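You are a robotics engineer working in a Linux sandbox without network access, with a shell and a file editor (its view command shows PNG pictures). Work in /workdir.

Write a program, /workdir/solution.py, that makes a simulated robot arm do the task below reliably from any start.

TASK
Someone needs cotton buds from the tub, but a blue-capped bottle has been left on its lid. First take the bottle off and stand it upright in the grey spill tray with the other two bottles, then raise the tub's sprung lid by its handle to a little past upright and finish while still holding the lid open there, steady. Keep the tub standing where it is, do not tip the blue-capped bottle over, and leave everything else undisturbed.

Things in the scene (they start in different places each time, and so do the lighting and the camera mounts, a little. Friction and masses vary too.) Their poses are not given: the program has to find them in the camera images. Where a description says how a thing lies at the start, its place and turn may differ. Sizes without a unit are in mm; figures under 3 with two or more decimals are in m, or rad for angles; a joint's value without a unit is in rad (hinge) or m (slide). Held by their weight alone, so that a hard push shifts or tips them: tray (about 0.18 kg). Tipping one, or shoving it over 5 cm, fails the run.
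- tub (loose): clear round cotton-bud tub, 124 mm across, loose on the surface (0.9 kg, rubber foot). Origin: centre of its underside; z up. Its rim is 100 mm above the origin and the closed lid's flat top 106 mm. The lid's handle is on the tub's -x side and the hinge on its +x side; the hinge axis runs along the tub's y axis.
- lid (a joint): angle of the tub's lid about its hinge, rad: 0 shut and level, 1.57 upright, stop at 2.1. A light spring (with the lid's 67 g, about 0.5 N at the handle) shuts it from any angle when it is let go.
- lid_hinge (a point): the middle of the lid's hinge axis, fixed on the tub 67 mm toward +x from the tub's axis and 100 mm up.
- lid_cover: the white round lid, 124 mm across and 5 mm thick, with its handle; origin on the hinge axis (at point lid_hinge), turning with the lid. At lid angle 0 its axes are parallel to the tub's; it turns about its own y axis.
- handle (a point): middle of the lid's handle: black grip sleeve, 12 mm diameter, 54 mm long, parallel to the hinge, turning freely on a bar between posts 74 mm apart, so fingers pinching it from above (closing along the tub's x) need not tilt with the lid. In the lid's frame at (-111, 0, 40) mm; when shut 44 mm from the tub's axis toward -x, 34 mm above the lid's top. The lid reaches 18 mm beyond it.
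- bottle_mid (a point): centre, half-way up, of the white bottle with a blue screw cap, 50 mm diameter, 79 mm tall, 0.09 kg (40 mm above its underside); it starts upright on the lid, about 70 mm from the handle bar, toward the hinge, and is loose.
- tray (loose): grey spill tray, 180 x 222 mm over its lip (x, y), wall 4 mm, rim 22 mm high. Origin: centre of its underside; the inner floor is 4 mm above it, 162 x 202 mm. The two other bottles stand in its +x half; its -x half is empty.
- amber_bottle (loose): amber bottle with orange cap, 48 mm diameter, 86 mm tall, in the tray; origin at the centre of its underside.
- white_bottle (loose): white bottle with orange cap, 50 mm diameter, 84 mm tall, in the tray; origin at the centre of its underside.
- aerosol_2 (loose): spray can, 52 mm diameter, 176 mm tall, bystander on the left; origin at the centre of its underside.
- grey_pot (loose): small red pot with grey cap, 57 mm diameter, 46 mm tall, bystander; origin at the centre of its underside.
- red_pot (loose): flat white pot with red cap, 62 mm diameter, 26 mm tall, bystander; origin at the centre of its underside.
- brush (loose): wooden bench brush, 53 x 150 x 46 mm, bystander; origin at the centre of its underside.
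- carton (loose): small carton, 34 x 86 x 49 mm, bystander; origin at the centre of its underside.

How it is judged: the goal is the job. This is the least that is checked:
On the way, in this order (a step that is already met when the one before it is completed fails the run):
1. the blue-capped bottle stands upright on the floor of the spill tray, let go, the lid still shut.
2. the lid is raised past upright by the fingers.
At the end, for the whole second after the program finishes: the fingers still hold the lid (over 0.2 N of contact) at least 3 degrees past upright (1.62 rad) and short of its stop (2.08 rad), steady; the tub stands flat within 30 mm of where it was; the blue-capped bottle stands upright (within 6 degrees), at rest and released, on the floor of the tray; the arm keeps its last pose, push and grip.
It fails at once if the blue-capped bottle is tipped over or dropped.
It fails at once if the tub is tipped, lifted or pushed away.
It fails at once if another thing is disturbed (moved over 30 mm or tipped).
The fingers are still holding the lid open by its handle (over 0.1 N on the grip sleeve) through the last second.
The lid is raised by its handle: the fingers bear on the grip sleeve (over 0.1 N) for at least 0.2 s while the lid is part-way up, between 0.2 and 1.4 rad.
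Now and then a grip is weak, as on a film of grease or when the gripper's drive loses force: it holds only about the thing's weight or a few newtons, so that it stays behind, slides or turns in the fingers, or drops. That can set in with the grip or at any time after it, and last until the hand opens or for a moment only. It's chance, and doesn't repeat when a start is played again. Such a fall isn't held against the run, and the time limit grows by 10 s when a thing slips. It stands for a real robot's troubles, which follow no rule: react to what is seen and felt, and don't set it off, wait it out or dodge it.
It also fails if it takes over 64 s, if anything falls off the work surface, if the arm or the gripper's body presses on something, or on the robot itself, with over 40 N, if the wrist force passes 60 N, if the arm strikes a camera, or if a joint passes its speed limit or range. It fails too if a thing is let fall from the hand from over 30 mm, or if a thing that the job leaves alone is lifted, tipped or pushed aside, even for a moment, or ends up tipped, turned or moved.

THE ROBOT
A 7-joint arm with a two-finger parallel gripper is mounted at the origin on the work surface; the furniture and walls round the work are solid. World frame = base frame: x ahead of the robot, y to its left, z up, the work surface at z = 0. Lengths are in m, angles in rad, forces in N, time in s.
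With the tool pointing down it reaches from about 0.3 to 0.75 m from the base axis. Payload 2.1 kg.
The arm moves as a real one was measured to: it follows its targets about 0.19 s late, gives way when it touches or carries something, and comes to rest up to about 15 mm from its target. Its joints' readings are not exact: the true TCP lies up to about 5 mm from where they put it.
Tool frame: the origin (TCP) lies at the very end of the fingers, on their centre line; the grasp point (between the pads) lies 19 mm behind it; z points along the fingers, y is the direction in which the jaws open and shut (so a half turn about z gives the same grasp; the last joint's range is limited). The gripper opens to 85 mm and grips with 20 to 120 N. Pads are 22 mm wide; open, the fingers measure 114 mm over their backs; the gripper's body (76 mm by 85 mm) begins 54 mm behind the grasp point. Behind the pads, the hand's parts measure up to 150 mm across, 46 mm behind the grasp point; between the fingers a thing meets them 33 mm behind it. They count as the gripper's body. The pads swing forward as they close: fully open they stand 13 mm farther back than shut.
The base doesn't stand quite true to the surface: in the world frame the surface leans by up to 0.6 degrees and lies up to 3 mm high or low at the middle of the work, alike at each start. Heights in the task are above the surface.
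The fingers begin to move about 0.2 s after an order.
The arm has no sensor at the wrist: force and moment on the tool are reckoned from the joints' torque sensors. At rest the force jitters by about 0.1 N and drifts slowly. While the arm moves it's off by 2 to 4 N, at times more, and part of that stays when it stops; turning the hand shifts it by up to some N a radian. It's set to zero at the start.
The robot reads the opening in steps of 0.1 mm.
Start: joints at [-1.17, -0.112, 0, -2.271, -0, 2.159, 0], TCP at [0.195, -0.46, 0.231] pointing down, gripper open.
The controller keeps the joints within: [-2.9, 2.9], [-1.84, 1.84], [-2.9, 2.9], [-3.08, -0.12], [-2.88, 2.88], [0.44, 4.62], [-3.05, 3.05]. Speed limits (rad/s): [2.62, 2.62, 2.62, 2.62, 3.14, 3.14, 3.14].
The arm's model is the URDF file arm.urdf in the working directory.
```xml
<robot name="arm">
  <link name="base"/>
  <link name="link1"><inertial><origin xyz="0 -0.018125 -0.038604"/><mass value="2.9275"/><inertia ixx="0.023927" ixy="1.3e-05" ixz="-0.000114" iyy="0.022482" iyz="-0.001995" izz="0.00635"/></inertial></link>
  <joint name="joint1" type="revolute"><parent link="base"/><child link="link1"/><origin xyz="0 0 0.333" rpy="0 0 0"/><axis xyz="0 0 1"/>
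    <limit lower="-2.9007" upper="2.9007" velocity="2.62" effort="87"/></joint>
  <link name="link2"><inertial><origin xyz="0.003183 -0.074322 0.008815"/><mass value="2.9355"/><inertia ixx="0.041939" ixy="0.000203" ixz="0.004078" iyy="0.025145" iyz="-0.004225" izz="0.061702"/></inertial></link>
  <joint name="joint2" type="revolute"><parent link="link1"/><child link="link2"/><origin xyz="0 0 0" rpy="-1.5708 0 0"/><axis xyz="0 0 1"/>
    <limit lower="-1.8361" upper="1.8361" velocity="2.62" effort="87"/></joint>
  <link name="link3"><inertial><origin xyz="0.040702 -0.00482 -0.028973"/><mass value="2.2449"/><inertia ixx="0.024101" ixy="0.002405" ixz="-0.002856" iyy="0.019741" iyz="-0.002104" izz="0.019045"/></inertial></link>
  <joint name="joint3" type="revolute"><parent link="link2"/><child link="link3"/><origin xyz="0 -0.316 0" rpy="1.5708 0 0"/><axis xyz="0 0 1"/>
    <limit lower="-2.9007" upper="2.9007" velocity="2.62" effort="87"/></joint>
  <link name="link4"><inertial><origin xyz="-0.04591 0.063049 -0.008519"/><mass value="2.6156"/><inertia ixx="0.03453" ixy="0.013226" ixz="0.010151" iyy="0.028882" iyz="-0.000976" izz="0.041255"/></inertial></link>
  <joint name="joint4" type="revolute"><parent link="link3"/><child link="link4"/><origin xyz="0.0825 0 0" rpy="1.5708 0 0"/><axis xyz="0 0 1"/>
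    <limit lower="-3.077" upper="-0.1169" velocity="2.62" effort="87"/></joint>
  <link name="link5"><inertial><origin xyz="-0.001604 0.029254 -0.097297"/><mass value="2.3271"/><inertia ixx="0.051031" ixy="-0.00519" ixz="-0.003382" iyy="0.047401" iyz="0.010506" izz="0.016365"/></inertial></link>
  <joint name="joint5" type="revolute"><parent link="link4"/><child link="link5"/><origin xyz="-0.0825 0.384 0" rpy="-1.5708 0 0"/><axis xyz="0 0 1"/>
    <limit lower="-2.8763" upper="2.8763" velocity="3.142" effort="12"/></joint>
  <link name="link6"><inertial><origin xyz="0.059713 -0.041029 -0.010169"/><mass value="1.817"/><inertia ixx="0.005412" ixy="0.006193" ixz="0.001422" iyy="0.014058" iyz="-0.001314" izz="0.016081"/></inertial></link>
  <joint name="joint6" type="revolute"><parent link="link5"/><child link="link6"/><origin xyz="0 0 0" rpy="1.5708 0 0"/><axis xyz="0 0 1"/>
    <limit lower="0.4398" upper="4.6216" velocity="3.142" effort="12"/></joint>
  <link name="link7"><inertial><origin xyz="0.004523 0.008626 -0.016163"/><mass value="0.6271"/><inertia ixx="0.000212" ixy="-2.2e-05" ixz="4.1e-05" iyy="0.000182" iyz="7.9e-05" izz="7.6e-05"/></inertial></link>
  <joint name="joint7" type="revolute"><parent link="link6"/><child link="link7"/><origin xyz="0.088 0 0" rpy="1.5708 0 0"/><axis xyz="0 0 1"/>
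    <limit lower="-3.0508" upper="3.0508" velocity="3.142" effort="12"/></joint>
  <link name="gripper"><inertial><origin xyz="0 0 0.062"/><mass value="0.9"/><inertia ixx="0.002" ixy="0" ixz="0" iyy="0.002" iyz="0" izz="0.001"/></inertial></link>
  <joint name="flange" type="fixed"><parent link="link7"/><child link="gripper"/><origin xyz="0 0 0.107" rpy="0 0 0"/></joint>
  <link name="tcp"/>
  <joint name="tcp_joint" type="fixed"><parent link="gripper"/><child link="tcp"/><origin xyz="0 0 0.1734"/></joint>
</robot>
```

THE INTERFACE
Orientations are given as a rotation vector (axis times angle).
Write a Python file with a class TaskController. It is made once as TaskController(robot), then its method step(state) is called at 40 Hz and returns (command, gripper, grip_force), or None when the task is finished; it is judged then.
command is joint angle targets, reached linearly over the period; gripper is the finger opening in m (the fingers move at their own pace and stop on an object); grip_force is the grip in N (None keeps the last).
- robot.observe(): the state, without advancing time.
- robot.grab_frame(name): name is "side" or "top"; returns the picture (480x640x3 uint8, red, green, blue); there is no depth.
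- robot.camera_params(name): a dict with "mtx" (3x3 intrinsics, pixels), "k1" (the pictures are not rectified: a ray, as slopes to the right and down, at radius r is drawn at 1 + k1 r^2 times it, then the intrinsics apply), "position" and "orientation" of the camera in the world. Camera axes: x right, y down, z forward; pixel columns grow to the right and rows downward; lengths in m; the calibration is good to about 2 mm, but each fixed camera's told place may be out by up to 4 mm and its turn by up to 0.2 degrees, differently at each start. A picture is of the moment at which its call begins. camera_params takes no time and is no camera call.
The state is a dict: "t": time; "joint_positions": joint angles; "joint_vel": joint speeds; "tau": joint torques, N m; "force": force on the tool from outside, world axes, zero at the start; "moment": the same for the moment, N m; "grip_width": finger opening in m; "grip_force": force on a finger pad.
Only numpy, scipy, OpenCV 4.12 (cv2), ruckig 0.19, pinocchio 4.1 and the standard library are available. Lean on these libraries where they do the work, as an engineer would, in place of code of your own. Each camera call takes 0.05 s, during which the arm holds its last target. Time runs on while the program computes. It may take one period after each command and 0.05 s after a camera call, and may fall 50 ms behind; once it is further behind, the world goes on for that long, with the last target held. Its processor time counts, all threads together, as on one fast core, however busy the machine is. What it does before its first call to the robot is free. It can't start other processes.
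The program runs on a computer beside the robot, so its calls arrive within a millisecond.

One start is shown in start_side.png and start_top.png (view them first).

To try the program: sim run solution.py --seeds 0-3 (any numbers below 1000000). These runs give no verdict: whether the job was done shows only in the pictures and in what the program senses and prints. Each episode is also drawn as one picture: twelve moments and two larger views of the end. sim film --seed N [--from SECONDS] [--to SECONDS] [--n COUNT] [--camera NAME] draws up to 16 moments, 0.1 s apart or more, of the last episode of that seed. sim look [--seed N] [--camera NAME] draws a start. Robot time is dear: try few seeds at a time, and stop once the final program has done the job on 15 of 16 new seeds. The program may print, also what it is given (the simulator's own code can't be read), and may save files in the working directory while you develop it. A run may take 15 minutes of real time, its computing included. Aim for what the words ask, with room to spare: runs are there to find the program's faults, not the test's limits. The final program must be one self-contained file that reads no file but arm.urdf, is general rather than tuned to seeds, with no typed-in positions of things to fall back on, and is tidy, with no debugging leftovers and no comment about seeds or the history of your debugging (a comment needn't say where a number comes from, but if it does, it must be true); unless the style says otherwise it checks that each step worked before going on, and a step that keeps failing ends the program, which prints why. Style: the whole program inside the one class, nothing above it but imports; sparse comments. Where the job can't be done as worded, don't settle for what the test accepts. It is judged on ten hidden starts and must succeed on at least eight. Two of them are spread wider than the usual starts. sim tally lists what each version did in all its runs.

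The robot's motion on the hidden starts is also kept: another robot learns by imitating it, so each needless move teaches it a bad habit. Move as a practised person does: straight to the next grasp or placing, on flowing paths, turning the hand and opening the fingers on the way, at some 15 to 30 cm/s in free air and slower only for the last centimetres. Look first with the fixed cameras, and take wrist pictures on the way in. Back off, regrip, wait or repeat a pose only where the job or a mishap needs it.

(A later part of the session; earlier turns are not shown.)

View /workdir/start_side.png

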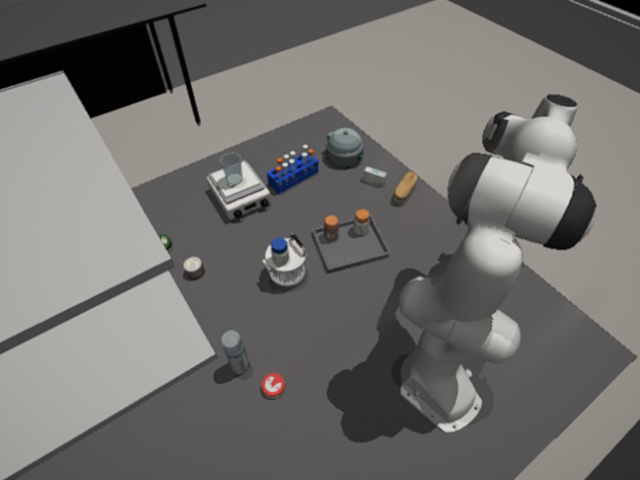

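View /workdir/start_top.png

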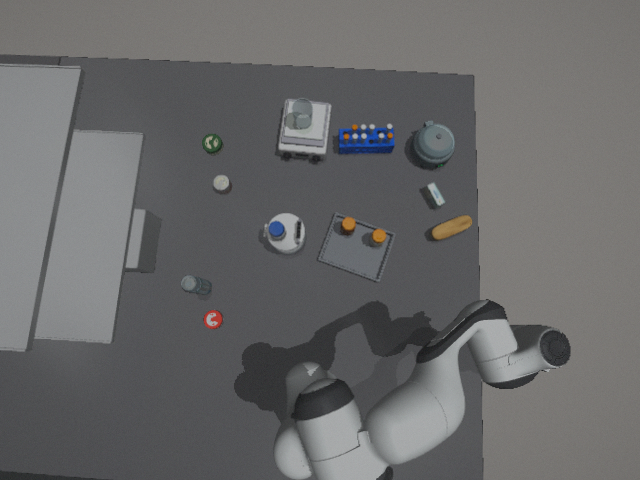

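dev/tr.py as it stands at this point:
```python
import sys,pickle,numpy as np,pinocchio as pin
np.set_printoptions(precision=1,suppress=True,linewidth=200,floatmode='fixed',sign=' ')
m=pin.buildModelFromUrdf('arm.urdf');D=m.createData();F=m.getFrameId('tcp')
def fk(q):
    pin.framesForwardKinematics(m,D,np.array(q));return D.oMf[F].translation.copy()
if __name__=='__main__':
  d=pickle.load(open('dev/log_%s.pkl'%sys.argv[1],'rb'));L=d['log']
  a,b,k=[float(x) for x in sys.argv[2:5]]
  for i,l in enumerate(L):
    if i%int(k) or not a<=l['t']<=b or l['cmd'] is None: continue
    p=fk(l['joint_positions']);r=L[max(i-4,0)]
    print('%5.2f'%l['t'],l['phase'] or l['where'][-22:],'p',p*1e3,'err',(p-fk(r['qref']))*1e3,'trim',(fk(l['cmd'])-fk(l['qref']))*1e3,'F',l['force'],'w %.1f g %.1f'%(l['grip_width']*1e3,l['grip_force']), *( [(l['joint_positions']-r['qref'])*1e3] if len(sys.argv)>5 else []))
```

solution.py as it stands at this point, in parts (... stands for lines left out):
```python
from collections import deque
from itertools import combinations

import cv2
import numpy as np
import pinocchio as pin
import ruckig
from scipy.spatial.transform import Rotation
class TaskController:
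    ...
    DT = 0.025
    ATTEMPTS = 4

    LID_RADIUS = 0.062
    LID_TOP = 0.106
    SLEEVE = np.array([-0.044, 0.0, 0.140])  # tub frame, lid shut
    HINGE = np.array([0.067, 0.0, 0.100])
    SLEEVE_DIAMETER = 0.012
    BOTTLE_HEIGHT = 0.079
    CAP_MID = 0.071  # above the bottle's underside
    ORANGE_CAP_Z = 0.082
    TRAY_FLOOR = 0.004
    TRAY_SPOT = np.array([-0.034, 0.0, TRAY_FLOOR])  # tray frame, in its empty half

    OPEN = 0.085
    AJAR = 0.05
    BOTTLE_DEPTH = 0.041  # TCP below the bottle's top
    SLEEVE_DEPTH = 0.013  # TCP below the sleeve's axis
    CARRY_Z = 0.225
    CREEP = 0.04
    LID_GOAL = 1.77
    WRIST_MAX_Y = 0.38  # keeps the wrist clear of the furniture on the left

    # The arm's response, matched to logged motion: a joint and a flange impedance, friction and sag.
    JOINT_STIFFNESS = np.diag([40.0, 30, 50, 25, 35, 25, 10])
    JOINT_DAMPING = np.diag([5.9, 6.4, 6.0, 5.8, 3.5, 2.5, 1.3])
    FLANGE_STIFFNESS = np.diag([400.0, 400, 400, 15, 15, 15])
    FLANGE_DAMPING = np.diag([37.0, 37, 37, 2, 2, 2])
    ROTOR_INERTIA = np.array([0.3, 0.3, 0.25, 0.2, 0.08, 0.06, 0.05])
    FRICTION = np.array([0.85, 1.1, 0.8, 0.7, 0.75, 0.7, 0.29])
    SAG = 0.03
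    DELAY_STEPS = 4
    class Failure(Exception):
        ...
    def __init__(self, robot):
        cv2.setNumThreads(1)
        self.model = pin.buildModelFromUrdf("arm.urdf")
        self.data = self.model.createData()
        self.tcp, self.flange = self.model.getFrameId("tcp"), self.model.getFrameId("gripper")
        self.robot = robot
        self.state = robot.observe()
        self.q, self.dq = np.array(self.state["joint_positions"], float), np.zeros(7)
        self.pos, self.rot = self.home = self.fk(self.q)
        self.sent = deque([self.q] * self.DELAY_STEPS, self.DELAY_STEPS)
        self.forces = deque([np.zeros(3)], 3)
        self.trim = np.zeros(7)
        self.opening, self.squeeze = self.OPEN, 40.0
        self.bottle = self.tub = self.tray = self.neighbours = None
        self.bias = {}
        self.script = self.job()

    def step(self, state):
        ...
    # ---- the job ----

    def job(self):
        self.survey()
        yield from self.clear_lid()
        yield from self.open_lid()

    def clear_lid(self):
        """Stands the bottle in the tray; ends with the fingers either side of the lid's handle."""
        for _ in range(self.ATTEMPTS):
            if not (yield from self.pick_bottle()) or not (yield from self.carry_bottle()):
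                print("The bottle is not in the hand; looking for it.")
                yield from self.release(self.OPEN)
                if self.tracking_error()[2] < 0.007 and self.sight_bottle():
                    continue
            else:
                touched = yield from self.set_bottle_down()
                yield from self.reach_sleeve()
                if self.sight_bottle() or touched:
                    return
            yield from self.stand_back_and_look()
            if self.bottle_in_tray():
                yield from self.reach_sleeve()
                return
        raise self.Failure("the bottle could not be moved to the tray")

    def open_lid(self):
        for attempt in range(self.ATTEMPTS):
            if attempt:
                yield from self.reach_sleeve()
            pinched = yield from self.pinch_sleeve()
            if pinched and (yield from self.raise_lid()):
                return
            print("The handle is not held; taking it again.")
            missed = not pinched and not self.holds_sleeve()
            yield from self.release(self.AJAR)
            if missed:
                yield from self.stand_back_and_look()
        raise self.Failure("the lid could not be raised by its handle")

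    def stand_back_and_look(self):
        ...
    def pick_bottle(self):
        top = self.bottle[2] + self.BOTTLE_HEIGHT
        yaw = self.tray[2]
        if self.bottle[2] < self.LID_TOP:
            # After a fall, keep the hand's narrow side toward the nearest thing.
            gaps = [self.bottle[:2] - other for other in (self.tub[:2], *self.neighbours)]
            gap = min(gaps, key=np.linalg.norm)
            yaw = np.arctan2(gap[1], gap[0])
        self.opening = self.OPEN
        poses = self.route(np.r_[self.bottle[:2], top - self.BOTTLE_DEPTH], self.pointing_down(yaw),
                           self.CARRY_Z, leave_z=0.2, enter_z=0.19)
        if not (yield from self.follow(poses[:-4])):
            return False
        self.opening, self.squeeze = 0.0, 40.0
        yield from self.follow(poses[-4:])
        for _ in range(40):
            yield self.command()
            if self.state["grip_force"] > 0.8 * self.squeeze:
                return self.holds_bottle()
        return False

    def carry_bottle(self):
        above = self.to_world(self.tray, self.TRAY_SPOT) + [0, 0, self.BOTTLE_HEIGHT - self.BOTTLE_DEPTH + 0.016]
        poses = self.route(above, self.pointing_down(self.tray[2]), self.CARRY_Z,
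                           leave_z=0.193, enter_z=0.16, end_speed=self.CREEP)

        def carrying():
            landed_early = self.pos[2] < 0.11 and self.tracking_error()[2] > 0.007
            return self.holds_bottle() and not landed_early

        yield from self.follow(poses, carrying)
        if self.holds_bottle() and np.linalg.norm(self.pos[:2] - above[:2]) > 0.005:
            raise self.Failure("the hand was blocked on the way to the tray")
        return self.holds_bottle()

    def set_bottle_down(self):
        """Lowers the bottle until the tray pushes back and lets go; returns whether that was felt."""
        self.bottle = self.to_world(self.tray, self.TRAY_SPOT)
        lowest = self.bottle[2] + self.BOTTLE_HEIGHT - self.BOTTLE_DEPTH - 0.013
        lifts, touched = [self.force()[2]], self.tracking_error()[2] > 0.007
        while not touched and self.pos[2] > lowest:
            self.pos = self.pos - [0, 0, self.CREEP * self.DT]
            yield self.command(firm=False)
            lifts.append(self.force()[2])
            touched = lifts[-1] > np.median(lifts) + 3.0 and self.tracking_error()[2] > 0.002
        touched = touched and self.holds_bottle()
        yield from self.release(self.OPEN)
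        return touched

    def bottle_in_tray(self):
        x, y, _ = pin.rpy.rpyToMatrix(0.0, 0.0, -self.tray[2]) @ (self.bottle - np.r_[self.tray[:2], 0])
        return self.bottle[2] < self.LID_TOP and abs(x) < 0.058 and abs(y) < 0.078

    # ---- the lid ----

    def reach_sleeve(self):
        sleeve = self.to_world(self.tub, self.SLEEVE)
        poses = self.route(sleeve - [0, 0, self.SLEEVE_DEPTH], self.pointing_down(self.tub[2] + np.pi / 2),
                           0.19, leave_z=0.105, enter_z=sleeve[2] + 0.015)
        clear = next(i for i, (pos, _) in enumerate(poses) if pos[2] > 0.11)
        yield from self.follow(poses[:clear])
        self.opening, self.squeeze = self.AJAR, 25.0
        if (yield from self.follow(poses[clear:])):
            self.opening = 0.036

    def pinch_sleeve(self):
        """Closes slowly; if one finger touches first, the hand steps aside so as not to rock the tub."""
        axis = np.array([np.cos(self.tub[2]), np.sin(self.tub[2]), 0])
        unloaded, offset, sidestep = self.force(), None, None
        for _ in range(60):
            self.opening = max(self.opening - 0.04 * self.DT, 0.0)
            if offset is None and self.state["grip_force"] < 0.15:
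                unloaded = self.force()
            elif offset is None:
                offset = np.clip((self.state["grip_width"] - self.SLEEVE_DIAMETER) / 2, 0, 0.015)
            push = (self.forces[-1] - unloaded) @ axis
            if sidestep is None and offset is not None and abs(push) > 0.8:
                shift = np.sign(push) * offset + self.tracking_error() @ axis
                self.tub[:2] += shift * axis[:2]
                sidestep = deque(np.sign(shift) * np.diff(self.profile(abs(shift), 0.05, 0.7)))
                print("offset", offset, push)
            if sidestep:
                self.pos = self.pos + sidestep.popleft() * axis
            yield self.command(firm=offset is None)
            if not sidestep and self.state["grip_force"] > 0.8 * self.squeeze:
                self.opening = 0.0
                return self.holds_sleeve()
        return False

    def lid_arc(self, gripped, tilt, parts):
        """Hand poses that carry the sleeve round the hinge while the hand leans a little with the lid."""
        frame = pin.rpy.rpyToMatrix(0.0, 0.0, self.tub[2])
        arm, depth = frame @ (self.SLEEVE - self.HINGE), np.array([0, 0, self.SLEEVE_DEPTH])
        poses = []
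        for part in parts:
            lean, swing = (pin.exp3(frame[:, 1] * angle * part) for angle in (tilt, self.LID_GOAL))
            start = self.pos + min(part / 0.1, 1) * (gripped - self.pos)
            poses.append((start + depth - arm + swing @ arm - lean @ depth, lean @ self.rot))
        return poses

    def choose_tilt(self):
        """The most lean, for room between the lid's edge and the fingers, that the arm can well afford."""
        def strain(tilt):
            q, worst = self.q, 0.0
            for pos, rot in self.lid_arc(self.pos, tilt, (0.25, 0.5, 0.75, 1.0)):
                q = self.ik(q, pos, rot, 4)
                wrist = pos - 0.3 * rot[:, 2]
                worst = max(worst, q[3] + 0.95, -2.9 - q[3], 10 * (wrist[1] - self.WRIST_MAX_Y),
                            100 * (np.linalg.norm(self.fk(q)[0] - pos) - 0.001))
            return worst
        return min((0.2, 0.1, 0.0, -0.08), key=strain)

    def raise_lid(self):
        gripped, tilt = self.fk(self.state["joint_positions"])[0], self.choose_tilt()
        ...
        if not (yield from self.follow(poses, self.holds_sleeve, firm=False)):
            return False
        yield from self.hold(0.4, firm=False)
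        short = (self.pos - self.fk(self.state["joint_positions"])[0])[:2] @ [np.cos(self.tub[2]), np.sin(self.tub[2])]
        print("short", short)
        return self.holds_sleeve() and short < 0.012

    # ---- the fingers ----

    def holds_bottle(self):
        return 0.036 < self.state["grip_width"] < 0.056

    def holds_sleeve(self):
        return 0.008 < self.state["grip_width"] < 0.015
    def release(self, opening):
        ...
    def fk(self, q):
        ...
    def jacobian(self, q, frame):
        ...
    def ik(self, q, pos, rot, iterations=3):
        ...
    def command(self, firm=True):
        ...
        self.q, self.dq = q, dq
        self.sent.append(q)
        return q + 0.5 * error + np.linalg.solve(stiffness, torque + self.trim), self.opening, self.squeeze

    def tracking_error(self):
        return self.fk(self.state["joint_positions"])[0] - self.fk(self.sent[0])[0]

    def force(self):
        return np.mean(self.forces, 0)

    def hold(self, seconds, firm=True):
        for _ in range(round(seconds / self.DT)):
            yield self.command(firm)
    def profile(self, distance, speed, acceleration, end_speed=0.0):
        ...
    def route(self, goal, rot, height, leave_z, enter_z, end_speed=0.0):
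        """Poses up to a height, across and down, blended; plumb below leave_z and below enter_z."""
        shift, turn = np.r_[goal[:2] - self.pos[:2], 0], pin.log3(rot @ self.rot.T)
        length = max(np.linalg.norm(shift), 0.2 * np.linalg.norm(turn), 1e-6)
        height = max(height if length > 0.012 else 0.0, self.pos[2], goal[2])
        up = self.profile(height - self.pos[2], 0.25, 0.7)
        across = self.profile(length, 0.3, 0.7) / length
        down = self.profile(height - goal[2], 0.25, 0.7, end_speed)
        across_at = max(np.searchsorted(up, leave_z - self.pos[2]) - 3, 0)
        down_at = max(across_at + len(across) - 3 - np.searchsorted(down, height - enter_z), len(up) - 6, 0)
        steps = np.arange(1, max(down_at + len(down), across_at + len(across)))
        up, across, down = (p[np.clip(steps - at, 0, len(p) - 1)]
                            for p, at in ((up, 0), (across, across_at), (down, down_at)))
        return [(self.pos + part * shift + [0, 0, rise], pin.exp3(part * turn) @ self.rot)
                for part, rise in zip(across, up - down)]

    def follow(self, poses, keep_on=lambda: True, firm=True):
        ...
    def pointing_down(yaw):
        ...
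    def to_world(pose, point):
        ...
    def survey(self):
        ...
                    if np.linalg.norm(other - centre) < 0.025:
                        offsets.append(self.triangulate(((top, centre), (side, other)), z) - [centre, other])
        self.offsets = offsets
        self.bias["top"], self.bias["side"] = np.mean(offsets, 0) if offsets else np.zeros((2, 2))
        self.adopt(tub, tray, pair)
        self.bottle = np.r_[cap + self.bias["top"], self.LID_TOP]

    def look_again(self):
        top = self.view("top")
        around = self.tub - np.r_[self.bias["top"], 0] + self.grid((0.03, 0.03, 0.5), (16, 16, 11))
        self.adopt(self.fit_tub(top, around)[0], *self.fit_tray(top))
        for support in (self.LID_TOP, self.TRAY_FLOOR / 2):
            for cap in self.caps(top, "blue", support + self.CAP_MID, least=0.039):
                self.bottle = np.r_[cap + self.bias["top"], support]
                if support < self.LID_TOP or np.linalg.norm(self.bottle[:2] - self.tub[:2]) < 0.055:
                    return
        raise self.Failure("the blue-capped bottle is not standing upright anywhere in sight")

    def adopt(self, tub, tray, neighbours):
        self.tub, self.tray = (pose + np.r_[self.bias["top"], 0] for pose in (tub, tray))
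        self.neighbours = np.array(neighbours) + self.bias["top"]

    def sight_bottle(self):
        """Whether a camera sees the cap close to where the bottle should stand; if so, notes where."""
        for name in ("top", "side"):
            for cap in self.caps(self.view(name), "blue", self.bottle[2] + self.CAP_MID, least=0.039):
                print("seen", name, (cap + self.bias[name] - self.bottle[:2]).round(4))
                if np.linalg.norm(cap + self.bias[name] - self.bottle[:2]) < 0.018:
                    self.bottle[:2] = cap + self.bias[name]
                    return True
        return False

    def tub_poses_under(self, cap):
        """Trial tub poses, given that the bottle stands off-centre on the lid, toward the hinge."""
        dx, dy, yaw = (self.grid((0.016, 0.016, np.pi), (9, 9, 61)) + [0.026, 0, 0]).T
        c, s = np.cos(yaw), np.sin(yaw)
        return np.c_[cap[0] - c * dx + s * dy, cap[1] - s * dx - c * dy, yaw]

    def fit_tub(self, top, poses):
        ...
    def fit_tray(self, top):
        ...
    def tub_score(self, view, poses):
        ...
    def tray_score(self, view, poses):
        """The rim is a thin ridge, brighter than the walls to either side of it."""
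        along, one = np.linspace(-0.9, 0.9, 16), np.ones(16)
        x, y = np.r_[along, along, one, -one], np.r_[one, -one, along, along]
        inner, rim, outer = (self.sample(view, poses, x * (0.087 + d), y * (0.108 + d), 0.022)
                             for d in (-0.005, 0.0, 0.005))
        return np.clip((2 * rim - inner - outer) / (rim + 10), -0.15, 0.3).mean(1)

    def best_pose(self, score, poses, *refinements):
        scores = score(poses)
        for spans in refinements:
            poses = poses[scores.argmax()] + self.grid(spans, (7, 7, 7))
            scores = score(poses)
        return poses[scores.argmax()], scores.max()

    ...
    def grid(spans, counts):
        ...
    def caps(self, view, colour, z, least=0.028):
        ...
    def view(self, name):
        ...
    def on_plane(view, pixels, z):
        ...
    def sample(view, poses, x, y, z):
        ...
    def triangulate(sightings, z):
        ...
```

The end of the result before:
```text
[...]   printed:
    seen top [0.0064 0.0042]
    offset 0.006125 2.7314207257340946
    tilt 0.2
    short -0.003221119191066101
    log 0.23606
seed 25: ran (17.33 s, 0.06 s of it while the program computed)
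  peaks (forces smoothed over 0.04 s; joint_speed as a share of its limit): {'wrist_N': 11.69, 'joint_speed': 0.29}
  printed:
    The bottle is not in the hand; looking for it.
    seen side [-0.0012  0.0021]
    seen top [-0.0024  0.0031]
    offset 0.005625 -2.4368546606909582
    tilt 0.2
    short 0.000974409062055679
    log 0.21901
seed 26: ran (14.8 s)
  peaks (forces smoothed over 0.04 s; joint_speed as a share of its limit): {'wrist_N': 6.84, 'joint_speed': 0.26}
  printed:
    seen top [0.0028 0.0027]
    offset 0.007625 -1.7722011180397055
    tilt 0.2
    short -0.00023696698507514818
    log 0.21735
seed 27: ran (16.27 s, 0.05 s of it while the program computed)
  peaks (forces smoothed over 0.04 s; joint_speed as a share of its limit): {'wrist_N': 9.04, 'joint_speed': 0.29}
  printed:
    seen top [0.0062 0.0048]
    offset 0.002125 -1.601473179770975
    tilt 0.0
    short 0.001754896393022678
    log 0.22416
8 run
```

```bash
cd /workdir; python3 dev/tr.py 0.21901 2.2 6.5 3 | cut -c1-160; cat > dev/sm.py <<'E'
import sys,pickle,numpy as np
sys.path[:0]=['dev']
from tr import fk
for k in sys.argv[1:]:
    d=pickle.load(open('dev/log_%s.pkl'%k,'rb'));L=d['log']
    W=lambda s:[l for l in L if s in l['where']]
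    c=W('carry');r=W('raise');p=W('pinch');sd=W('set_bottle')
    F=np.array([l['force'] for l in r])-np.mean([l['force'] for l in p[:4]],0)
    ax=np.array([np.cos(d['tub'][2]),np.sin(d['tub'][2]),0]);a,b=fk(r[0]['joint_positions']),fk(r[-1]['joint_positions'])
    print(k,'tub',d['tub']*[100,100,57.3],'carry g',min(l['grip_force'] for l in c).__round__(1),'w',np.array([min(l['grip_width'] for l in c)*1e3]),'z',fk(sd[-1]['joint_positions'])[2:]*1e3,'raise g %.1f'%min(l['grip_force'] for l in r),'Fz',np.array([F[:,2].min(),F[:,2].max()]),'Fend',F[-5:].mean(0),'dx %.1f'%((b-a)@ax*1e3))
E
python3 dev/sm.py 0.24297 0.23564 0.24030 0.22018 0.23606 0.21901 0.21735 0.22416
```

```bash
cd /workdir; sim film --seed 20 --from 9 --to 14.5 --n 6 --camera side; ls -t pics | head -12
```

```text
 2.26 lid/pick_bottle/follow p [ 487.4 -249.4  150.1] err [-1.2 -1.5 -1.3] trim [ 2.9 -2.0  4.2] F [-0.3  0.4 -0.5] w 85.0 g 0.0
 2.33 lid/pick_bottle/follow p [ 487.7 -249.4  146.1] err [-0.9 -1.6 -0.2] trim [ 3.0 -1.4  4.9] F [-1.0  0.1  0.7] w 85.0 g 0.0
 2.41 lid/pick_bottle/follow p [ 488.0 -249.4  145.5] err [-0.6 -1.5  1.1] trim [ 0.4  0.1  4.2] F [-0.7  0.3  1.9] w 85.0 g 0.0
 2.48 clear_lid/pick_bottle p [ 488.1 -249.2  145.5] err [-0.5 -1.3  1.5] trim [ 0.4  0.2  3.4] F [-0.9  0.4  1.6] w 85.0 g 0.0
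 2.56 clear_lid/pick_bottle p [ 488.3 -248.9  145.5] err [-0.4 -1.1  1.5] trim [ 0.4  0.2  3.2] F [-0.3  0.2  1.2] w 82.6 g 0.0
 2.63 clear_lid/pick_bottle p [ 488.3 -248.8  145.5] err [-0.3 -0.9  1.5] trim [ 0.4  0.2  3.0] F [-0.6  0.1  1.6] w 72.8 g 0.0
 2.71 clear_lid/pick_bottle p [ 488.4 -248.7  145.5] err [-0.3 -0.8  1.5] trim [ 0.4  0.2  2.9] F [-0.7  0.0  1.5] w 62.2 g 0.0
 2.78 clear_lid/pick_bottle p [ 488.4 -248.6  145.5] err [-0.2 -0.8  1.5] trim [ 0.4  0.3  2.7] F [-0.8 -0.6  1.4] w 51.1 g 0.2
 2.86 id/carry_bottle/follow p [ 488.5 -248.7  145.7] err [-0.1 -0.9  1.7] trim [-2.1  1.7  8.1] F [-1.0 -0.1  2.4] w 47.2 g 42.2
 2.93 id/carry_bottle/follow p [ 488.5 -248.7  145.7] err [-0.1 -0.9  1.6] trim [-2.9  2.7 17.0] F [-0.6 -0.4  2.4] w 47.2 g 42.2
 3.01 id/carry_bottle/follow p [ 488.6 -248.7  146.2] err [-0.0 -0.9  1.1] trim [-3.1  3.6 26.0] F [-0.9 -0.6  0.0] w 47.1 g 42.4
 3.08 id/carry_bottle/follow p [ 488.3 -248.3  148.2] err [-0.4 -0.5 -0.5] trim [-3.0  4.1 31.4] F [ 0.4 -0.1 -0.4] w 48.2 g 4.4
 3.16 id/carry_bottle/follow p [ 488.0 -248.0  154.2] err [-0.6 -0.1 -1.6] trim [-2.5  3.9 31.9] F [-0.3 -0.2 -0.3] w 48.4 g 2.3
 3.23 id/carry_bottle/follow p [ 488.1 -248.0  165.1] err [-0.5 -0.1 -1.4] trim [-2.0  3.7 29.6] F [-1.2  0.7 -1.0] w 47.5 g 2.7
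 3.31 id/carry_bottle/follow p [ 488.4 -248.2  179.2] err [-0.3 -0.4 -0.1] trim [-2.6  7.0 25.2] F [-1.0  0.8 -0.4] w 47.5 g 1.1
 3.38 id/carry_bottle/follow p [ 488.5 -248.4  194.0] err [-0.1 -0.6  1.5] trim [-4.7 14.1 19.0] F [-1.0  0.7  1.6] w 42.6 g 0.0
 3.46 id/carry_bottle/follow p [ 488.3 -247.5  207.5] err [ 0.0 -0.8  2.5] trim [-1.7  7.0  8.8] F [-1.1 -1.2  1.0] w 30.9 g 0.0
 3.53 id/carry_bottle/follow p [ 487.4 -244.0  217.5] err [-0.0 -0.2  2.5] trim [-1.5  4.3  3.5] F [-1.3  1.4  1.2] w 18.9 g 0.0
 3.61 id/carry_bottle/follow p [ 486.8 -240.5  223.3] err [-0.0  1.2  1.6] trim [-2.1  0.5 -2.3] F [-1.1  1.0  1.7] w 6.8 g 0.0
 3.68 clear_lid/release p [ 486.5 -238.8  225.3] err [ 0.0  1.7  0.3] trim [ 0.5 -0.5  2.0] F [-0.8  0.4  1.0] w 0.1 g 0.0
 3.76 clear_lid/release p [ 486.3 -238.8  224.7] err [-0.1  1.5 -0.7] trim [ 0.6 -0.5  2.5] F [-1.8 -0.1 -0.1] w 0.0 g 0.0
 3.83 clear_lid/release p [ 486.2 -238.8  224.4] err [-0.2  1.5 -1.1] trim [ 0.6 -0.5  2.7] F [-1.4 -0.0  0.9] w 0.0 g 0.0
 3.91 clear_lid/release p [ 486.2 -238.8  224.4] err [-0.2  1.5 -1.0] trim [ 0.6 -0.5  2.7] F [-1.4  0.5  1.0] w 5.9 g 0.0
 3.98 clear_lid/release p [ 486.2 -238.8  224.4] err [-0.2  1.5 -1.0] trim [ 0.6 -0.5  2.7] F [-1.9  0.5  0.8] w 17.0 g 0.0
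 4.06 clear_lid/release p [ 486.2 -238.8  224.4] err [-0.2  1.5 -1.0] trim [ 0.6 -0.5  2.7] F [-1.5  0.6  0.9] w 28.2 g 0.0
 4.13 clear_lid/release p [ 486.2 -238.8  224.4] err [-0.2  1.5 -1.0] trim [ 0.6 -0.5  2.7] F [-1.4  0.3  0.8] w 39.5 g 0.0
 4.21 clear_lid/release p [ 486.2 -238.8  224.4] err [-0.2  1.5 -1.0] trim [ 0.6 -0.5  2.7] F [-1.7  0.4  0.9] w 50.6 g 0.0
 4.28 clear_lid/release p [ 486.2 -238.8  224.4] err [-0.2  1.5 -1.0] trim [ 0.6 -0.5  2.7] F [-1.6  0.2  0.9] w 61.8 g 0.0
 4.46 lid/pick_bottle/follow p [ 486.2 -238.8  224.4] err [-0.2  1.5 -1.0] trim [ 5.2 -6.4 -3.3] F [-1.5  0.4  1.4] w 84.5 g 0.0
 4.53 lid/pick_bottle/follow p [ 486.2 -238.8  224.4] err [-0.2  1.6 -1.0] trim [  7.5 -11.6 -10.7] F [-1.5  0.3  1.2] w 85.0 g 0.0
 4.61 lid/pick_bottle/follow p [ 486.1 -239.6  223.7] err [-0.5  1.9 -0.6] trim [  3.3  -7.8 -19.8] F [-1.3  0.9  2.0] w 85.0 g 0.0
 4.68 lid/pick_bottle/follow p [ 486.6 -242.2  220.5] err [-0.4  1.3 -0.3] trim [  1.7  -2.2 -24.0] F [-1.6  0.9  3.1] w 85.0 g 0.0
 4.76 lid/pick_bottle/follow p [ 487.3 -245.0  213.4] err [-0.1  0.3 -0.2] trim [  2.5  -2.1 -25.3] F [-1.2  1.4  3.5] w 85.0 g 0.0
 4.83 lid/pick_bottle/follow p [ 487.7 -245.8  202.0] err [ 0.3 -0.1 -0.8] trim [  2.7  -2.8 -23.3] F [-1.5  0.6  3.0] w 85.0 g 0.0
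 4.91 lid/pick_bottle/follow p [ 487.8 -245.6  188.3] err [ 0.4  0.1 -1.8] trim [  2.9  -3.1 -18.5] F [-0.9  0.3  1.5] w 85.0 g 0.0
 4.98 lid/pick_bottle/follow p [ 487.7 -245.5  174.2] err [ 0.3  0.2 -2.6] trim [  3.0  -3.3 -11.2] F [-0.8  0.1  1.8] w 85.0 g 0.0
 5.06 lid/pick_bottle/follow p [ 487.7 -245.5  161.6] err [ 0.2  0.2 -2.8] trim [ 2.7 -3.0 -1.9] F [-1.5  0.8  1.1] w 85.0 g 0.0
 5.13 lid/pick_bottle/follow p [ 487.7 -245.5  152.0] err [ 0.3  0.2 -2.2] trim [ 2.6 -2.5  3.7] F [-1.8 -1.5  0.5] w 85.0 g 0.0
 5.21 lid/pick_bottle/follow p [ 487.8 -245.4  146.6] err [ 0.4  0.3 -1.2] trim [ 3.2 -2.3  4.3] F [-1.5  0.5  1.3] w 85.0 g 0.0
 5.28 lid/pick_bottle/follow p [ 487.9 -245.4  145.1] err [ 0.5  0.3  0.3] trim [ 0.6 -0.9  5.1] F [-1.1  0.9  1.4] w 85.0 g 0.0
 5.36 clear_lid/pick_bottle p [ 488.0 -245.5  145.2] err [ 0.6  0.2  1.1] trim [ 0.1 -0.7  3.3] F [-1.3  0.7  1.9] w 85.0 g 0.0
 5.43 clear_lid/pick_bottle p [ 488.0 -245.5  145.2] err [ 0.6  0.2  1.2] trim [ 0.1 -0.8  3.1] F [-1.2  0.9  1.8] w 85.0 g 0.0
 5.51 clear_lid/pick_bottle p [ 488.0 -245.5  145.2] err [ 0.6  0.2  1.1] trim [-0.0 -0.8  3.0] F [-1.0  0.9  1.7] w 76.1 g 0.0
 5.58 clear_lid/pick_bottle p [ 488.0 -245.5  145.2] err [ 0.6  0.2  1.2] trim [-0.1 -0.8  2.9] F [-1.0  0.7  1.6] w 65.9 g 0.0
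 5.66 clear_lid/pick_bottle p [ 488.0 -245.5  145.2] err [ 0.6  0.2  1.2] trim [-0.1 -0.8  2.7] F [-0.9  0.5  1.7] w 54.9 g 0.0
 5.73 id/carry_bottle/follow p [ 488.2 -245.5  145.4] err [ 0.7  0.2  1.4] trim [-0.4 -0.7  2.9] F [-1.4  0.6  3.7] w 47.2 g 42.6
 5.81 id/carry_bottle/follow p [ 488.2 -245.5  145.4] err [ 0.7  0.2  1.4] trim [-3.7  1.0 11.4] F [-1.0  0.5  3.4] w 47.2 g 42.8
 5.88 id/carry_bottle/follow p [ 488.2 -245.6  145.5] err [ 0.7  0.1  1.2] trim [-3.7  1.5 19.9] F [-0.9  0.6  2.8] w 47.2 g 42.8
 5.96 id/carry_bottle/follow p [ 488.1 -245.5  146.2] err [ 0.6  0.2  0.2] trim [-3.9  2.4 28.4] F [-0.9  0.9  0.1] w 47.2 g 42.5
 6.03 id/carry_bottle/follow p [ 487.4 -245.3  149.2] err [-0.1  0.4 -1.5] trim [-3.6  2.7 32.0] F [-1.6  1.5 -1.2] w 47.2 g 42.5
 6.11 id/carry_bottle/follow p [ 486.7 -245.2  156.6] err [-0.7  0.5 -2.6] trim [-2.9  2.5 31.9] F [-0.7  0.9 -2.1] w 47.2 g 42.5
 6.18 id/carry_bottle/follow p [ 486.6 -245.4  168.3] err [-0.8  0.3 -2.3] trim [-2.3  2.5 29.0] F [-0.9  0.5  0.0] w 47.2 g 42.5
 6.26 id/carry_bottle/follow p [ 486.9 -245.8  182.7] err [-0.6 -0.1 -1.0] trim [-3.3  8.0 24.4] F [-0.4 -0.2  0.2] w 47.2 g 42.5
 6.33 id/carry_bottle/follow p [ 487.0 -246.2  197.3] err [-0.4 -0.7  0.5] trim [-6.2 15.7 17.6] F [-0.7  0.1  1.2] w 47.2 g 42.5
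 6.41 id/carry_bottle/follow p [ 486.3 -245.3  210.0] err [-0.6 -1.5  1.3] trim [-14.6  25.6   7.3] F [-1.1 -1.7 -0.1] w 47.2 g 42.5
 6.48 id/carry_bottle/follow p [ 484.9 -240.9  218.9] err [-0.7 -1.6  1.3] trim [-17.9  31.5   3.5] F [-0.3 -2.6  1.2] w 47.2 g 42.5
0.24297 tub [  56.7    4.4  165.8] carry g 41.0 w [ 47.6] z [ 45.3] raise g 24.3 Fz [-5.7 -0.6] Fend [ 0.5  0.8 -4.7] dx 170.1
0.23564 tub [ 62.6 -12.0  11.7] carry g 40.7 w [ 47.6] z [ 39.0] raise g 24.3 Fz [-3.2  3.3] Fend [-1.0  0.0  2.0] dx 174.5
0.24030 tub [  57.1   26.3 -169.5] carry g 39.5 w [ 46.8] z [ 48.0] raise g 24.0 Fz [-3.9 -0.1] Fend [ 0.5  0.5 -1.7] dx 170.2
0.22018 tub [ 63.2 -17.9  97.5] carry g 41.0 w [ 47.6] z [ 39.3] raise g 24.3 Fz [-4.4  0.8] Fend [ 1.1 -3.7 -3.6] dx 167.4
0.23606 tub [ 45.1  25.6  10.9] carry g 38.7 w [ 47.2] z [ 46.2] raise g 24.2 Fz [-3.8  4.2] Fend [ 0.3 -0.9  0.7] dx 172.8
0.21901 tub [ 50.6 -27.1 121.2] carry g 0.0 w [ 2.8] z [ 39.8] raise g 24.3 Fz [-3.3  0.0] Fend [ 3.1 -1.3 -0.9] dx 168.6
0.21735 tub [ 44.8 -15.1  90.0] carry g 21.4 w [ 47.0] z [ 38.4] raise g 24.3 Fz [-4.6  1.2] Fend [-0.6 -3.2 -0.1] dx 169.8
0.22416 tub [  50.2   26.3  119.4] carry g 40.9 w [ 47.4] z [ 48.2] raise g 24.2 Fz [-6.0 -1.3] Fend [ 3.3 -1.6 -4.0] dx 170.4
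```

```text
picture: /workdir/pics/part_0_20.png
part_0_20.png
film_33_27.png
film_33_26.png
film_33_25.png
film_33_24.png
film_33_23.png
film_33_22.png
film_33_21.png
film_33_20.png
film_25_9.png
film_25_8.png
film_25_4.png
```

View /workdir/pics/part_0_20.png

```bash
cd /workdir; python3 dev/tr.py 0.21735 2.6 6.5 1 | awk '{print $1,$2,$(NF-2),$NF}' | awk '$4<40.5' | head -30
```

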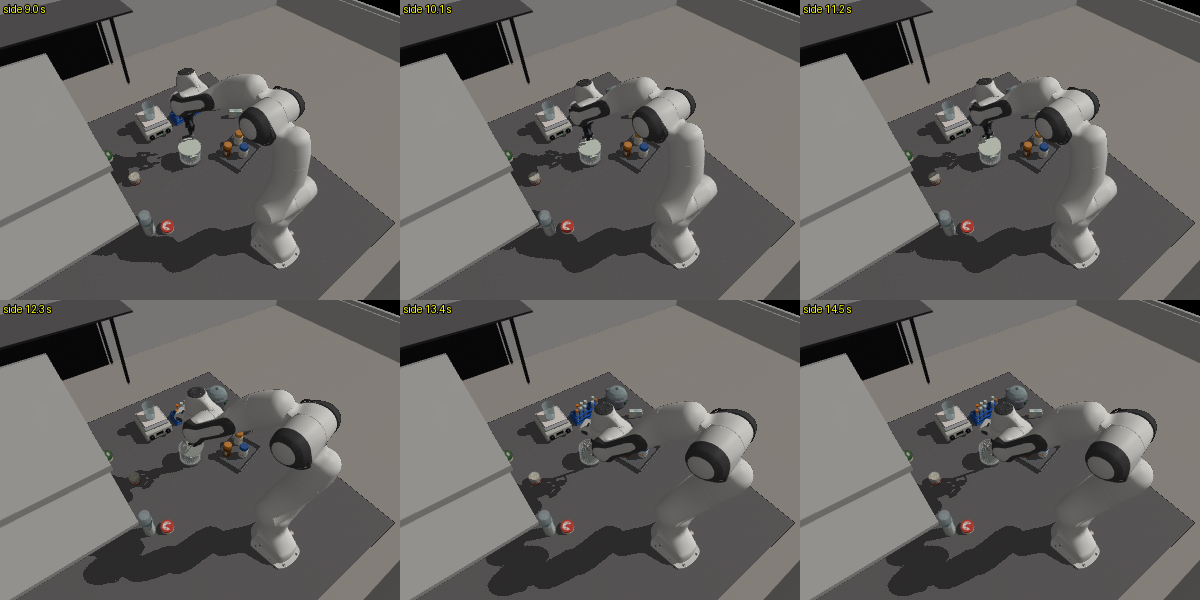

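```text
2.60 clear_lid/pick_bottle 85.0 0.0
2.62 clear_lid/pick_bottle 85.0 0.0
2.65 clear_lid/pick_bottle 85.0 0.0
2.67 clear_lid/pick_bottle 82.6 0.0
2.70 clear_lid/pick_bottle 79.5 0.0
2.73 clear_lid/pick_bottle 76.1 0.0
2.75 clear_lid/pick_bottle 72.8 0.0
2.77 clear_lid/pick_bottle 69.4 0.0
2.80 clear_lid/pick_bottle 65.9 0.0
2.83 clear_lid/pick_bottle 62.2 0.0
2.85 clear_lid/pick_bottle 58.6 0.0
2.88 clear_lid/pick_bottle 54.9 0.0
2.90 clear_lid/pick_bottle 51.1 0.1
2.92 id/carry_bottle/follow 47.4 36.6
3.17 id/carry_bottle/follow 47.2 30.5
3.20 id/carry_bottle/follow 47.4 25.2
3.23 id/carry_bottle/follow 47.4 23.0
3.25 id/carry_bottle/follow 47.5 21.9
3.27 id/carry_bottle/follow 47.5 21.5
3.30 id/carry_bottle/follow 47.5 21.5
3.33 id/carry_bottle/follow 47.5 21.4
3.35 id/carry_bottle/follow 47.5 21.4
3.38 id/carry_bottle/follow 47.5 21.4
3.40 id/carry_bottle/follow 47.5 21.4
3.42 id/carry_bottle/follow 47.5 21.4
3.45 id/carry_bottle/follow 47.5 21.4
3.48 id/carry_bottle/follow 47.5 21.4
3.50 id/carry_bottle/follow 47.5 21.4
3.52 id/carry_bottle/follow 47.5 21.4
3.55 id/carry_bottle/follow 47.5 21.4
```

```bash
cd /workdir; python3 - <<'E'
s=open('solution.py').read()
def rep(a,b):
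    global s
    assert s.count(a)==1,(s.count(a),a); s=s.replace(a,b)
def between(a,b,new):
    global s
    i=s.index(a);j=s.index(b,i); s=s[:i]+new+s[j:]
between('    def clear_lid','    def open_lid','''    def clear_lid(self):
        """Stands the bottle in the tray; ends with the fingers either side of the lid's handle."""
        for _ in range(self.ATTEMPTS):
            gripped = yield from (self.pick_bottle() if self.fallen is None else self.right_bottle())
            if gripped and (yield from self.carry_bottle()):
                self.bottle = self.to_world(self.tray, self.TRAY_SPOT)
                landed = yield from self.set_down(self.bottle[2] + self.BOTTLE_HEIGHT - self.BOTTLE_DEPTH)
                yield from self.reach_sleeve()
                if self.sight_bottle() or landed:
                    return
            else:
                print("The bottle is not firmly in the hand; taking it again.")
                still_there = self.holds_bottle()
                yield from self.release(self.OPEN)
                if self.fallen is None and not self.pressing() and (still_there or self.sight_bottle()):
                    continue
            yield from self.stand_back_and_look()
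            if self.bottle_in_tray():
                yield from self.reach_sleeve()
                return
        raise self.Failure("the bottle could not be moved to the tray")

''')
between('        self.opening = self.OPEN\n        poses = self.route(np.r_[self.bottle','    # ---- the lid','''        self.opening = self.OPEN
        return (yield from self.take_bottle(self.route(np.r_[self.bottle[:2], top - self.BOTTLE_DEPTH],
                                                       self.pointing_down(yaw), self.CARRY_Z, 0.2, 0.19)))

    def take_bottle(self, poses):
        """Closes on the bottle at the end of the poses; returns whether it is firmly held."""
        if not (yield from self.follow(poses[:-4])):
            return False
        self.opening, self.squeeze = 0.0, 40.0
        yield from self.follow(poses[-4:])
        for _ in range(40):
            yield self.command()
            if self.state["grip_force"] > 0.8 * self.squeeze:
                return self.holds_bottle()
        return False

    def carry_bottle(self):
        """Brings the bottle to just above the tray's floor, or back down if the grip fades at lift-off."""
        start = self.pos, self.rot
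        above = self.to_world(self.tray, self.TRAY_SPOT) + [0, 0, self.BOTTLE_HEIGHT - self.BOTTLE_DEPTH + self.HOVER]
        faded = False

        def carrying():
            nonlocal faded
            lifting = np.linalg.norm(self.pos[:2] - start[0][:2]) < 0.01
            faded = lifting and self.state["grip_force"] < 0.25 * self.squeeze
            return self.holds_bottle() and not faded and not self.pressing()

        poses = self.route(above, self.pointing_down(self.tray[2]), self.CARRY_Z, 0.193, 0.16, self.CREEP)
        yield from self.follow(poses, carrying)
        if not self.holds_bottle():
            return False
        if faded:
            poses = self.route(*start, 0.0, 0.0, 0.19)
            yield from self.follow(poses, lambda: self.holds_bottle() and not self.pressing())
            return False
        if np.linalg.norm(self.pos[:2] - above[:2]) > 0.005:
            raise self.Failure("the hand was blocked on the way to the tray")
        return True

    def set_down(self, expected_z):
        """Lowers the bottle until its support pushes back and lets go; returns whether that was felt."""
        lifts, landed = [self.force()[2]], self.pressing()
        while not landed and self.pos[2] > expected_z - 0.013:
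            self.pos = self.pos - [0, 0, self.CREEP * self.DT]
            yield self.command(firm=False)
            lifts.append(self.force()[2])
            landed = lifts[-1] > np.median(lifts) + 3.0 and self.tracking_error()[2] > 0.002
        landed = landed and self.holds_bottle()
        yield from self.release(self.OPEN)
        return landed

    def bottle_in_tray(self):
        x, y, _ = pin.rpy.rpyToMatrix(0.0, 0.0, -self.tray[2]) @ (self.bottle - np.r_[self.tray[:2], 0])
        return self.fallen is None and self.bottle[2] < self.LID_TOP and abs(x) < 0.058 and abs(y) < 0.078

    def right_bottle(self):
        """Lays a fallen bottle in the open, grips it aslant, stands it up and takes it again from above."""
        heading = np.array([np.cos(self.fallen), np.sin(self.fallen), 0])
        rot = self.pointing_down(self.fallen)
        neck, up = 0.02, np.array([0, 0, 1.0])
        along = max((neck, self.BOTTLE_HEIGHT / 2, self.BOTTLE_HEIGHT - neck),
                    key=lambda d: min(self.room(self.bottle - d * heading), 0.08))
        self.opening = self.OPEN
        goal = self.bottle - along * heading + (self.BOTTLE_RADIUS - self.SHALLOW) * up
        if not (yield from self.take_bottle(self.route(goal, rot, self.CARRY_Z, 0.2, 0.19))):
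            return False

        patches = [np.array([x, -0.03, 0]) for x in np.arange(0.32, 0.56, 0.04)]
        patch = max(patches, key=lambda p: min(self.room(p + [0, y, 0]) for y in (-0.1, 0, 0.1)))
        level = self.pointing_down(np.copysign(1.5, rot[1, 0]))
        heading = level @ rot.T @ heading
        low = self.BOTTLE_RADIUS - self.SHALLOW
        poses = self.route(patch + (neck - along) * heading + (low + self.HOVER) * up, level,
                           0.19, 0.16, 0.16, self.CREEP)
        if not (yield from self.follow(poses, self.holds_bottle)):
            return False
        yield from self.set_down(low)

        across = np.cross(up, heading)
        if not (yield from self.take_bottle(self.swing(patch + self.BOTTLE_RADIUS * up, across * np.pi / 4))):
            return False
        standing = patch + (self.BOTTLE_HEIGHT - neck) * up
        poses = self.swing(standing + self.HOVER * up, -across * np.pi / 2, hop=0.02)
        if not (yield from self.follow(poses, self.holds_bottle)):
            return False
        yield from self.set_down(self.pos[2] - self.HOVER)
        self.bottle, self.fallen = patch, None
        pivot = patch + (self.BOTTLE_HEIGHT - self.BOTTLE_DEPTH + self.SHALLOW) * up
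        return (yield from self.take_bottle(self.swing(pivot, across * np.pi / 4)))

    def swing(self, pivot, turn, hop=0.0):
        """Poses that turn the hand about a point between its fingertips while that point goes to pivot."""
        start, angle, poses = self.pos - self.SHALLOW * self.rot[:, 2], np.linalg.norm(turn), []
        for part in self.profile(angle, 0.8, 1.5) / angle:
            rot = pin.exp3(part * turn) @ self.rot
            point = start + part * (pivot - start) + [0, 0, hop * np.sin(np.pi * part)]
            poses.append((point + self.SHALLOW * rot[:, 2], rot))
        return poses

    def room(self, point):
        """Roughly how far a point is from the tub, the tray and the tray's bottles."""
        things = [(self.tub, self.LID_RADIUS), (self.tray, 0.09), *((p, self.BOTTLE_RADIUS) for p in self.neighbours)]
        return min(np.linalg.norm(point[:2] - centre[:2]) - radius for centre, radius in things)

''')
rep('''    def force(self):''','''    def pressing(self):
        return self.tracking_error()[2] > 0.008

    def force(self):''')
rep("    BOTTLE_HEIGHT = 0.079\n","    BOTTLE_HEIGHT = 0.079\n    BOTTLE_RADIUS = 0.025\n")
rep("    CARRY_Z = 0.225\n","    SHALLOW = 0.014  # TCP beyond a fallen bottle's axis\n    CARRY_Z = 0.225\n    HOVER = 0.016\n")
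rep("        self.bias = {}\n","        self.fallen = None  # heading of the bottle's cap while it lies on its side\n        self.bias = {}\n")
rep("0.2 * np.linalg.norm(turn)","0.25 * np.linalg.norm(turn)")
between('    def look_again','    def adopt','''    def look_again(self):
        """After a mishap: fits the scene anew and finds whether the bottle stands or lies, and on what."""
        top, side = self.view("top"), self.view("side")
        around = self.tub - np.r_[self.bias["top"], 0] + self.grid((0.03, 0.03, 0.5), (16, 16, 11))
        self.adopt(self.fit_tub(top, around)[0], *self.fit_tray(top))
        guesses = []
        for support, lies in product((self.TRAY_FLOOR / 2, self.LID_TOP), (False, True)):
            z = support + (self.BOTTLE_RADIUS if lies else self.CAP_MID)
            others = self.caps(side, "blue", z, least=0.012)
            for cap in self.caps(top, "blue", z, least=0.012 if lies else 0.039):
                place = cap + self.bias["top"]
                if (support == self.LID_TOP) == (np.linalg.norm(place - self.tub[:2]) < self.LID_RADIUS):
                    mismatch = min([0.015] + [np.linalg.norm(other + self.bias["side"] - place) for other in others])
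                    guesses.append((mismatch, lies, support, cap, z))
        if not guesses:
            raise self.Failure("the blue-capped bottle is nowhere in sight")
        _, lies, support, cap, z = min(guesses, key=lambda guess: guess[:3])
        self.fallen = None
        if lies:
            poses = np.r_[cap, 0] + self.grid((0.006, 0.006, np.pi), (5, 5, 73))
            pose, _ = self.best_pose(lambda p: self.fallen_score(top, p, z), poses, (0.003, 0.003, 0.08))
            cap, self.fallen = self.to_world(pose, [self.BOTTLE_HEIGHT - self.CAP_MID, 0, 0])[:2], pose[2]
        self.bottle = np.r_[cap + self.bias["top"], support]
        print("look", self.bottle, self.fallen, [g[:3] for g in guesses])

''')
rep('''    def best_pose(self''','''    def fallen_score(self, view, poses, z):
        """A blue cap at the origin and, toward -x, a white body with darker ground to either side."""
        blue = dict(view, grey=view["rgb"][..., 2].astype(np.float32) - view["rgb"][..., 0])
        along = np.linspace(-0.064, -0.018, 6)
        parts = ((blue, (-0.005, 0.005), np.linspace(-0.02, 0.02, 7)),
                 (view, along, np.linspace(-0.02, 0.02, 5)), (view, along, (-0.031, 0.031)))
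        cap, body, ground = (self.sample(picture, poses, *(a.ravel() for a in np.meshgrid(x, y)), z).mean(1)
                             for picture, x, y in parts)
        return cap + body - 0.7 * ground

    def best_pose(self''')
rep("from itertools import combinations","from itertools import combinations, product")
rep("self.bottle = self.tub = self.tray = self.neighbours = None","self.bottle = None  # centre of its underside; if it has fallen, the ground under its cap's top\n        self.tub = self.tray = self.neighbours = None")
between('    def lid_arc','    # ---- the fingers','''    def lid_arc(self, gripped, goal, tilt, parts):
        """Hand poses that carry the sleeve round the hinge while the hand leans a little with the lid."""
        frame = pin.rpy.rpyToMatrix(0.0, 0.0, self.tub[2])
        arm, depth = frame @ (self.SLEEVE - self.HINGE), np.array([0, 0, self.SLEEVE_DEPTH])
        poses = []
        for part in parts:
            lean, swing = (pin.exp3(frame[:, 1] * angle * part) for angle in (tilt, goal))
            start = self.pos + min(part / 0.1, 1) * (gripped - self.pos)
            # A slightly tightening arc errs toward pressing the tub down, not lifting it.
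            poses.append((start + depth - arm + (1 - 0.014 * part) * swing @ arm - lean @ depth, lean @ self.rot))
        return poses

    def choose_finish(self):
        """The first of the lid angles and hand leans that the arm reaches in comfort, else the nearest."""
        def strain(finish):
            q, worst = self.q, 0.0
            for pos, rot in self.lid_arc(self.pos, *finish, (0.25, 0.5, 0.75, 1.0)):
                q = self.ik(q, pos, rot, 4)
                wrist = pos - 0.3 * rot[:, 2]
                worst = max(worst, q[3] + 0.95, -2.9 - q[3], 10 * (wrist[1] - self.WRIST_MAX_Y),
                            100 * (np.linalg.norm(self.fk(q)[0] - pos) - 0.001))
            return worst
        return min(self.FINISHES, key=strain)

    def raise_lid(self):
        gripped = self.fk(self.state["joint_positions"])[0]
        goal, tilt = self.choose_finish()
        print("tilt", tilt)
        poses = self.lid_arc(gripped, goal, tilt, self.profile(goal, 1.0, 2.0) / goal)
        if not (yield from self.follow(poses, self.holds_sleeve, firm=False)):
            return False
        yield from self.hold(0.4, firm=False)
        shortfall = -self.tracking_error()[:2] @ [np.cos(self.tub[2]), np.sin(self.tub[2])]
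        return self.holds_sleeve() and goal - shortfall / 0.1 > self.LID_LEAST

''')
rep("    LID_GOAL = 1.77\n","""    # Final lid angle and lean of the hand; lean gives room between the lid's edge and the fingers.
    FINISHES = ((1.78, 0.2), (1.78, 0.1), (1.77, 0.0), (1.75, -0.08), (1.72, -0.14))
    LID_LEAST = 1.66
""")
open('solution.py','w').write(s)
E
cat > dev/lt.py <<'E'
import sys,pickle,numpy as np,time
sys.path[:0]=['.']
from solution import TaskController as T
q0=np.array([-1.17,-.112,0,-2.271,0,2.159,0])
for k in ('0.23519','0.21192'):
    fr=pickle.load(open('dev/log_%s.pkl'%k,'rb'))['frames']
    class Rb:
        i=0
        def observe(s): return dict(joint_positions=q0,force=np.zeros(3),grip_width=.085,grip_force=0)
        def grab_frame(s,n): s.f=[f for f in fr if f[1]==n][s.i]; return s.f[2]
        def camera_params(s,n): return s.f[3]
    r=Rb();c=T(r);c.survey();r.i=-1;t=time.process_time();c.look_again();print(time.process_time()-t)
    for psi in np.arange(-3,3.1,1.):
      c=T(r);r.i=0;c.survey();r.i=-1;c.look_again;import io,contextlib
      with contextlib.redirect_stdout(io.StringIO()): c.look_again()
      c.fallen=psi
      c.script=c.clear_lid();c.sight_bottle=lambda:True
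      st=r.observe();Q=[q0];err=0
      while True:
        o=c.step(st)
        if o is None: break
        Q.append(c.q);err=max(err,np.linalg.norm(c.fk(c.q)[0]-c.pos))
        st=dict(joint_positions=c.sent[0],force=np.zeros(3),grip_width=max(o[1],.048),grip_force=o[2]*(o[1]<.048))
      Q=np.array(Q);print(psi,len(Q)*.025,'%.4f'%err,Q.min(0).round(2),Q.max(0).round(2),(abs(np.diff(Q,axis=0)).max(0)/.025).round(1))
E
python3 dev/lt.py
```

```text
look [ 0.57884601 -0.17556156  0.002     ] -1.5707963267948966 [(0.015, True, 0.002)]
0.48378663499999996
-3.0 21.175 0.0007 [-1.17 -0.68  0.   -2.97 -0.98  2.03 -2.84] [ 0.06  0.66  0.28 -1.69  0.98  2.99  0.22] [0.9 0.9 0.2 1.1 1.9 1.2 1.9]
-2.0 21.175 0.0007 [-1.17 -0.68  0.   -2.97 -0.98  2.09 -2.84] [ 0.06  0.56  0.28 -1.87  0.98  2.99  0.22] [0.9 0.9 0.2 1.  1.9 1.2 1.9]
-1.0 20.925 0.0001 [-1.17 -0.68  0.   -2.98 -1.1   2.11 -0.7 ] [ 0.03  0.53  0.31 -1.92  0.85  3.    2.81] [0.7 1.  0.2 0.9 1.9 1.1 1.9]
0.0 21.0 0.0004 [-1.17 -0.67 -0.1  -2.97 -1.01  2.12 -2.81] [ 0.23  0.52  0.08 -1.92  0.92  2.99  0.11] [0.6 0.9 0.2 0.9 1.9 1.  1.9]
1.0 21.0 0.0005 [-1.17 -0.67 -0.09 -2.97 -1.01  2.1  -2.8 ] [ 0.22  0.52  0.1  -1.92  0.92  2.99  0.12] [0.6 0.9 0.2 1.  1.9 1.  1.9]
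2.0 21.05 0.0012 [-1.17 -0.67 -0.07 -2.98 -1.15  2.08 -0.74] [ 0.22  0.56  0.12 -1.86  0.8   2.99  2.87] [0.8 0.9 0.2 1.  1.9 1.2 1.9]
3.0 21.3 0.0018 [-1.17 -0.67 -0.08 -2.98 -1.18  2.03 -0.74] [ 0.23  0.67  0.11 -1.66  0.81  2.99  2.87] [1.2 0.9 0.2 1.1 1.9 1.4 1.9]
look [ 0.45414234 -0.02710629  0.002     ] -2.208328231659579 [(np.float64(0.005077681187219973), True, 0.002)]
0.3660921420000012
-3.0 21.525000000000002 0.0002 [-1.17 -0.68  0.   -2.97 -0.97  2.11 -2.84] [ 0.17  0.4   0.26 -1.95  0.95  2.99  0.62] [0.7 0.9 0.2 0.7 1.9 1.  1.9]
-2.0 21.1 0.0002 [-1.17 -0.68  0.   -2.97 -0.97  2.11 -2.84] [ 0.16  0.4   0.26 -1.95  0.95  2.99  0.63] [0.6 0.9 0.2 0.7 1.9 1.  1.9]
-1.0 20.675 0.0001 [-1.17 -0.69  0.   -2.98 -1.1   2.11 -1.27] [ 0.16  0.4   0.34 -1.95  0.81  2.99  2.81] [0.7 0.9 0.2 0.7 1.9 1.1 1.9]
0.0 21.575000000000003 0.0004 [-1.17 -0.68 -0.13 -2.97 -1.    2.12 -2.81] [ 0.37  0.39  0.1  -1.95  0.92  2.99  0.52] [0.7 0.9 0.2 0.7 1.9 1.  1.9]
1.0 20.900000000000002 0.0004 [-1.17 -0.68 -0.12 -2.97 -1.    2.12 -2.81] [ 0.36  0.39  0.07 -1.95  0.92  2.99  0.53] [0.6 0.9 0.2 0.7 1.9 1.  1.9]
2.0 20.675 0.0013 [-1.17 -0.68 -0.04 -2.98 -1.15  2.09 -1.32] [ 0.36  0.39  0.15 -1.95  0.8   2.99  2.87] [0.8 0.9 0.2 0.7 1.9 1.1 1.9]
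3.0 21.375 0.0013 [-1.17 -0.68 -0.03 -2.98 -1.15  2.09 -1.32] [ 0.36  0.39  0.15 -1.95  0.8   2.99  2.87] [0.8 0.9 0.2 0.7 1.9 1.1 1.9]
```

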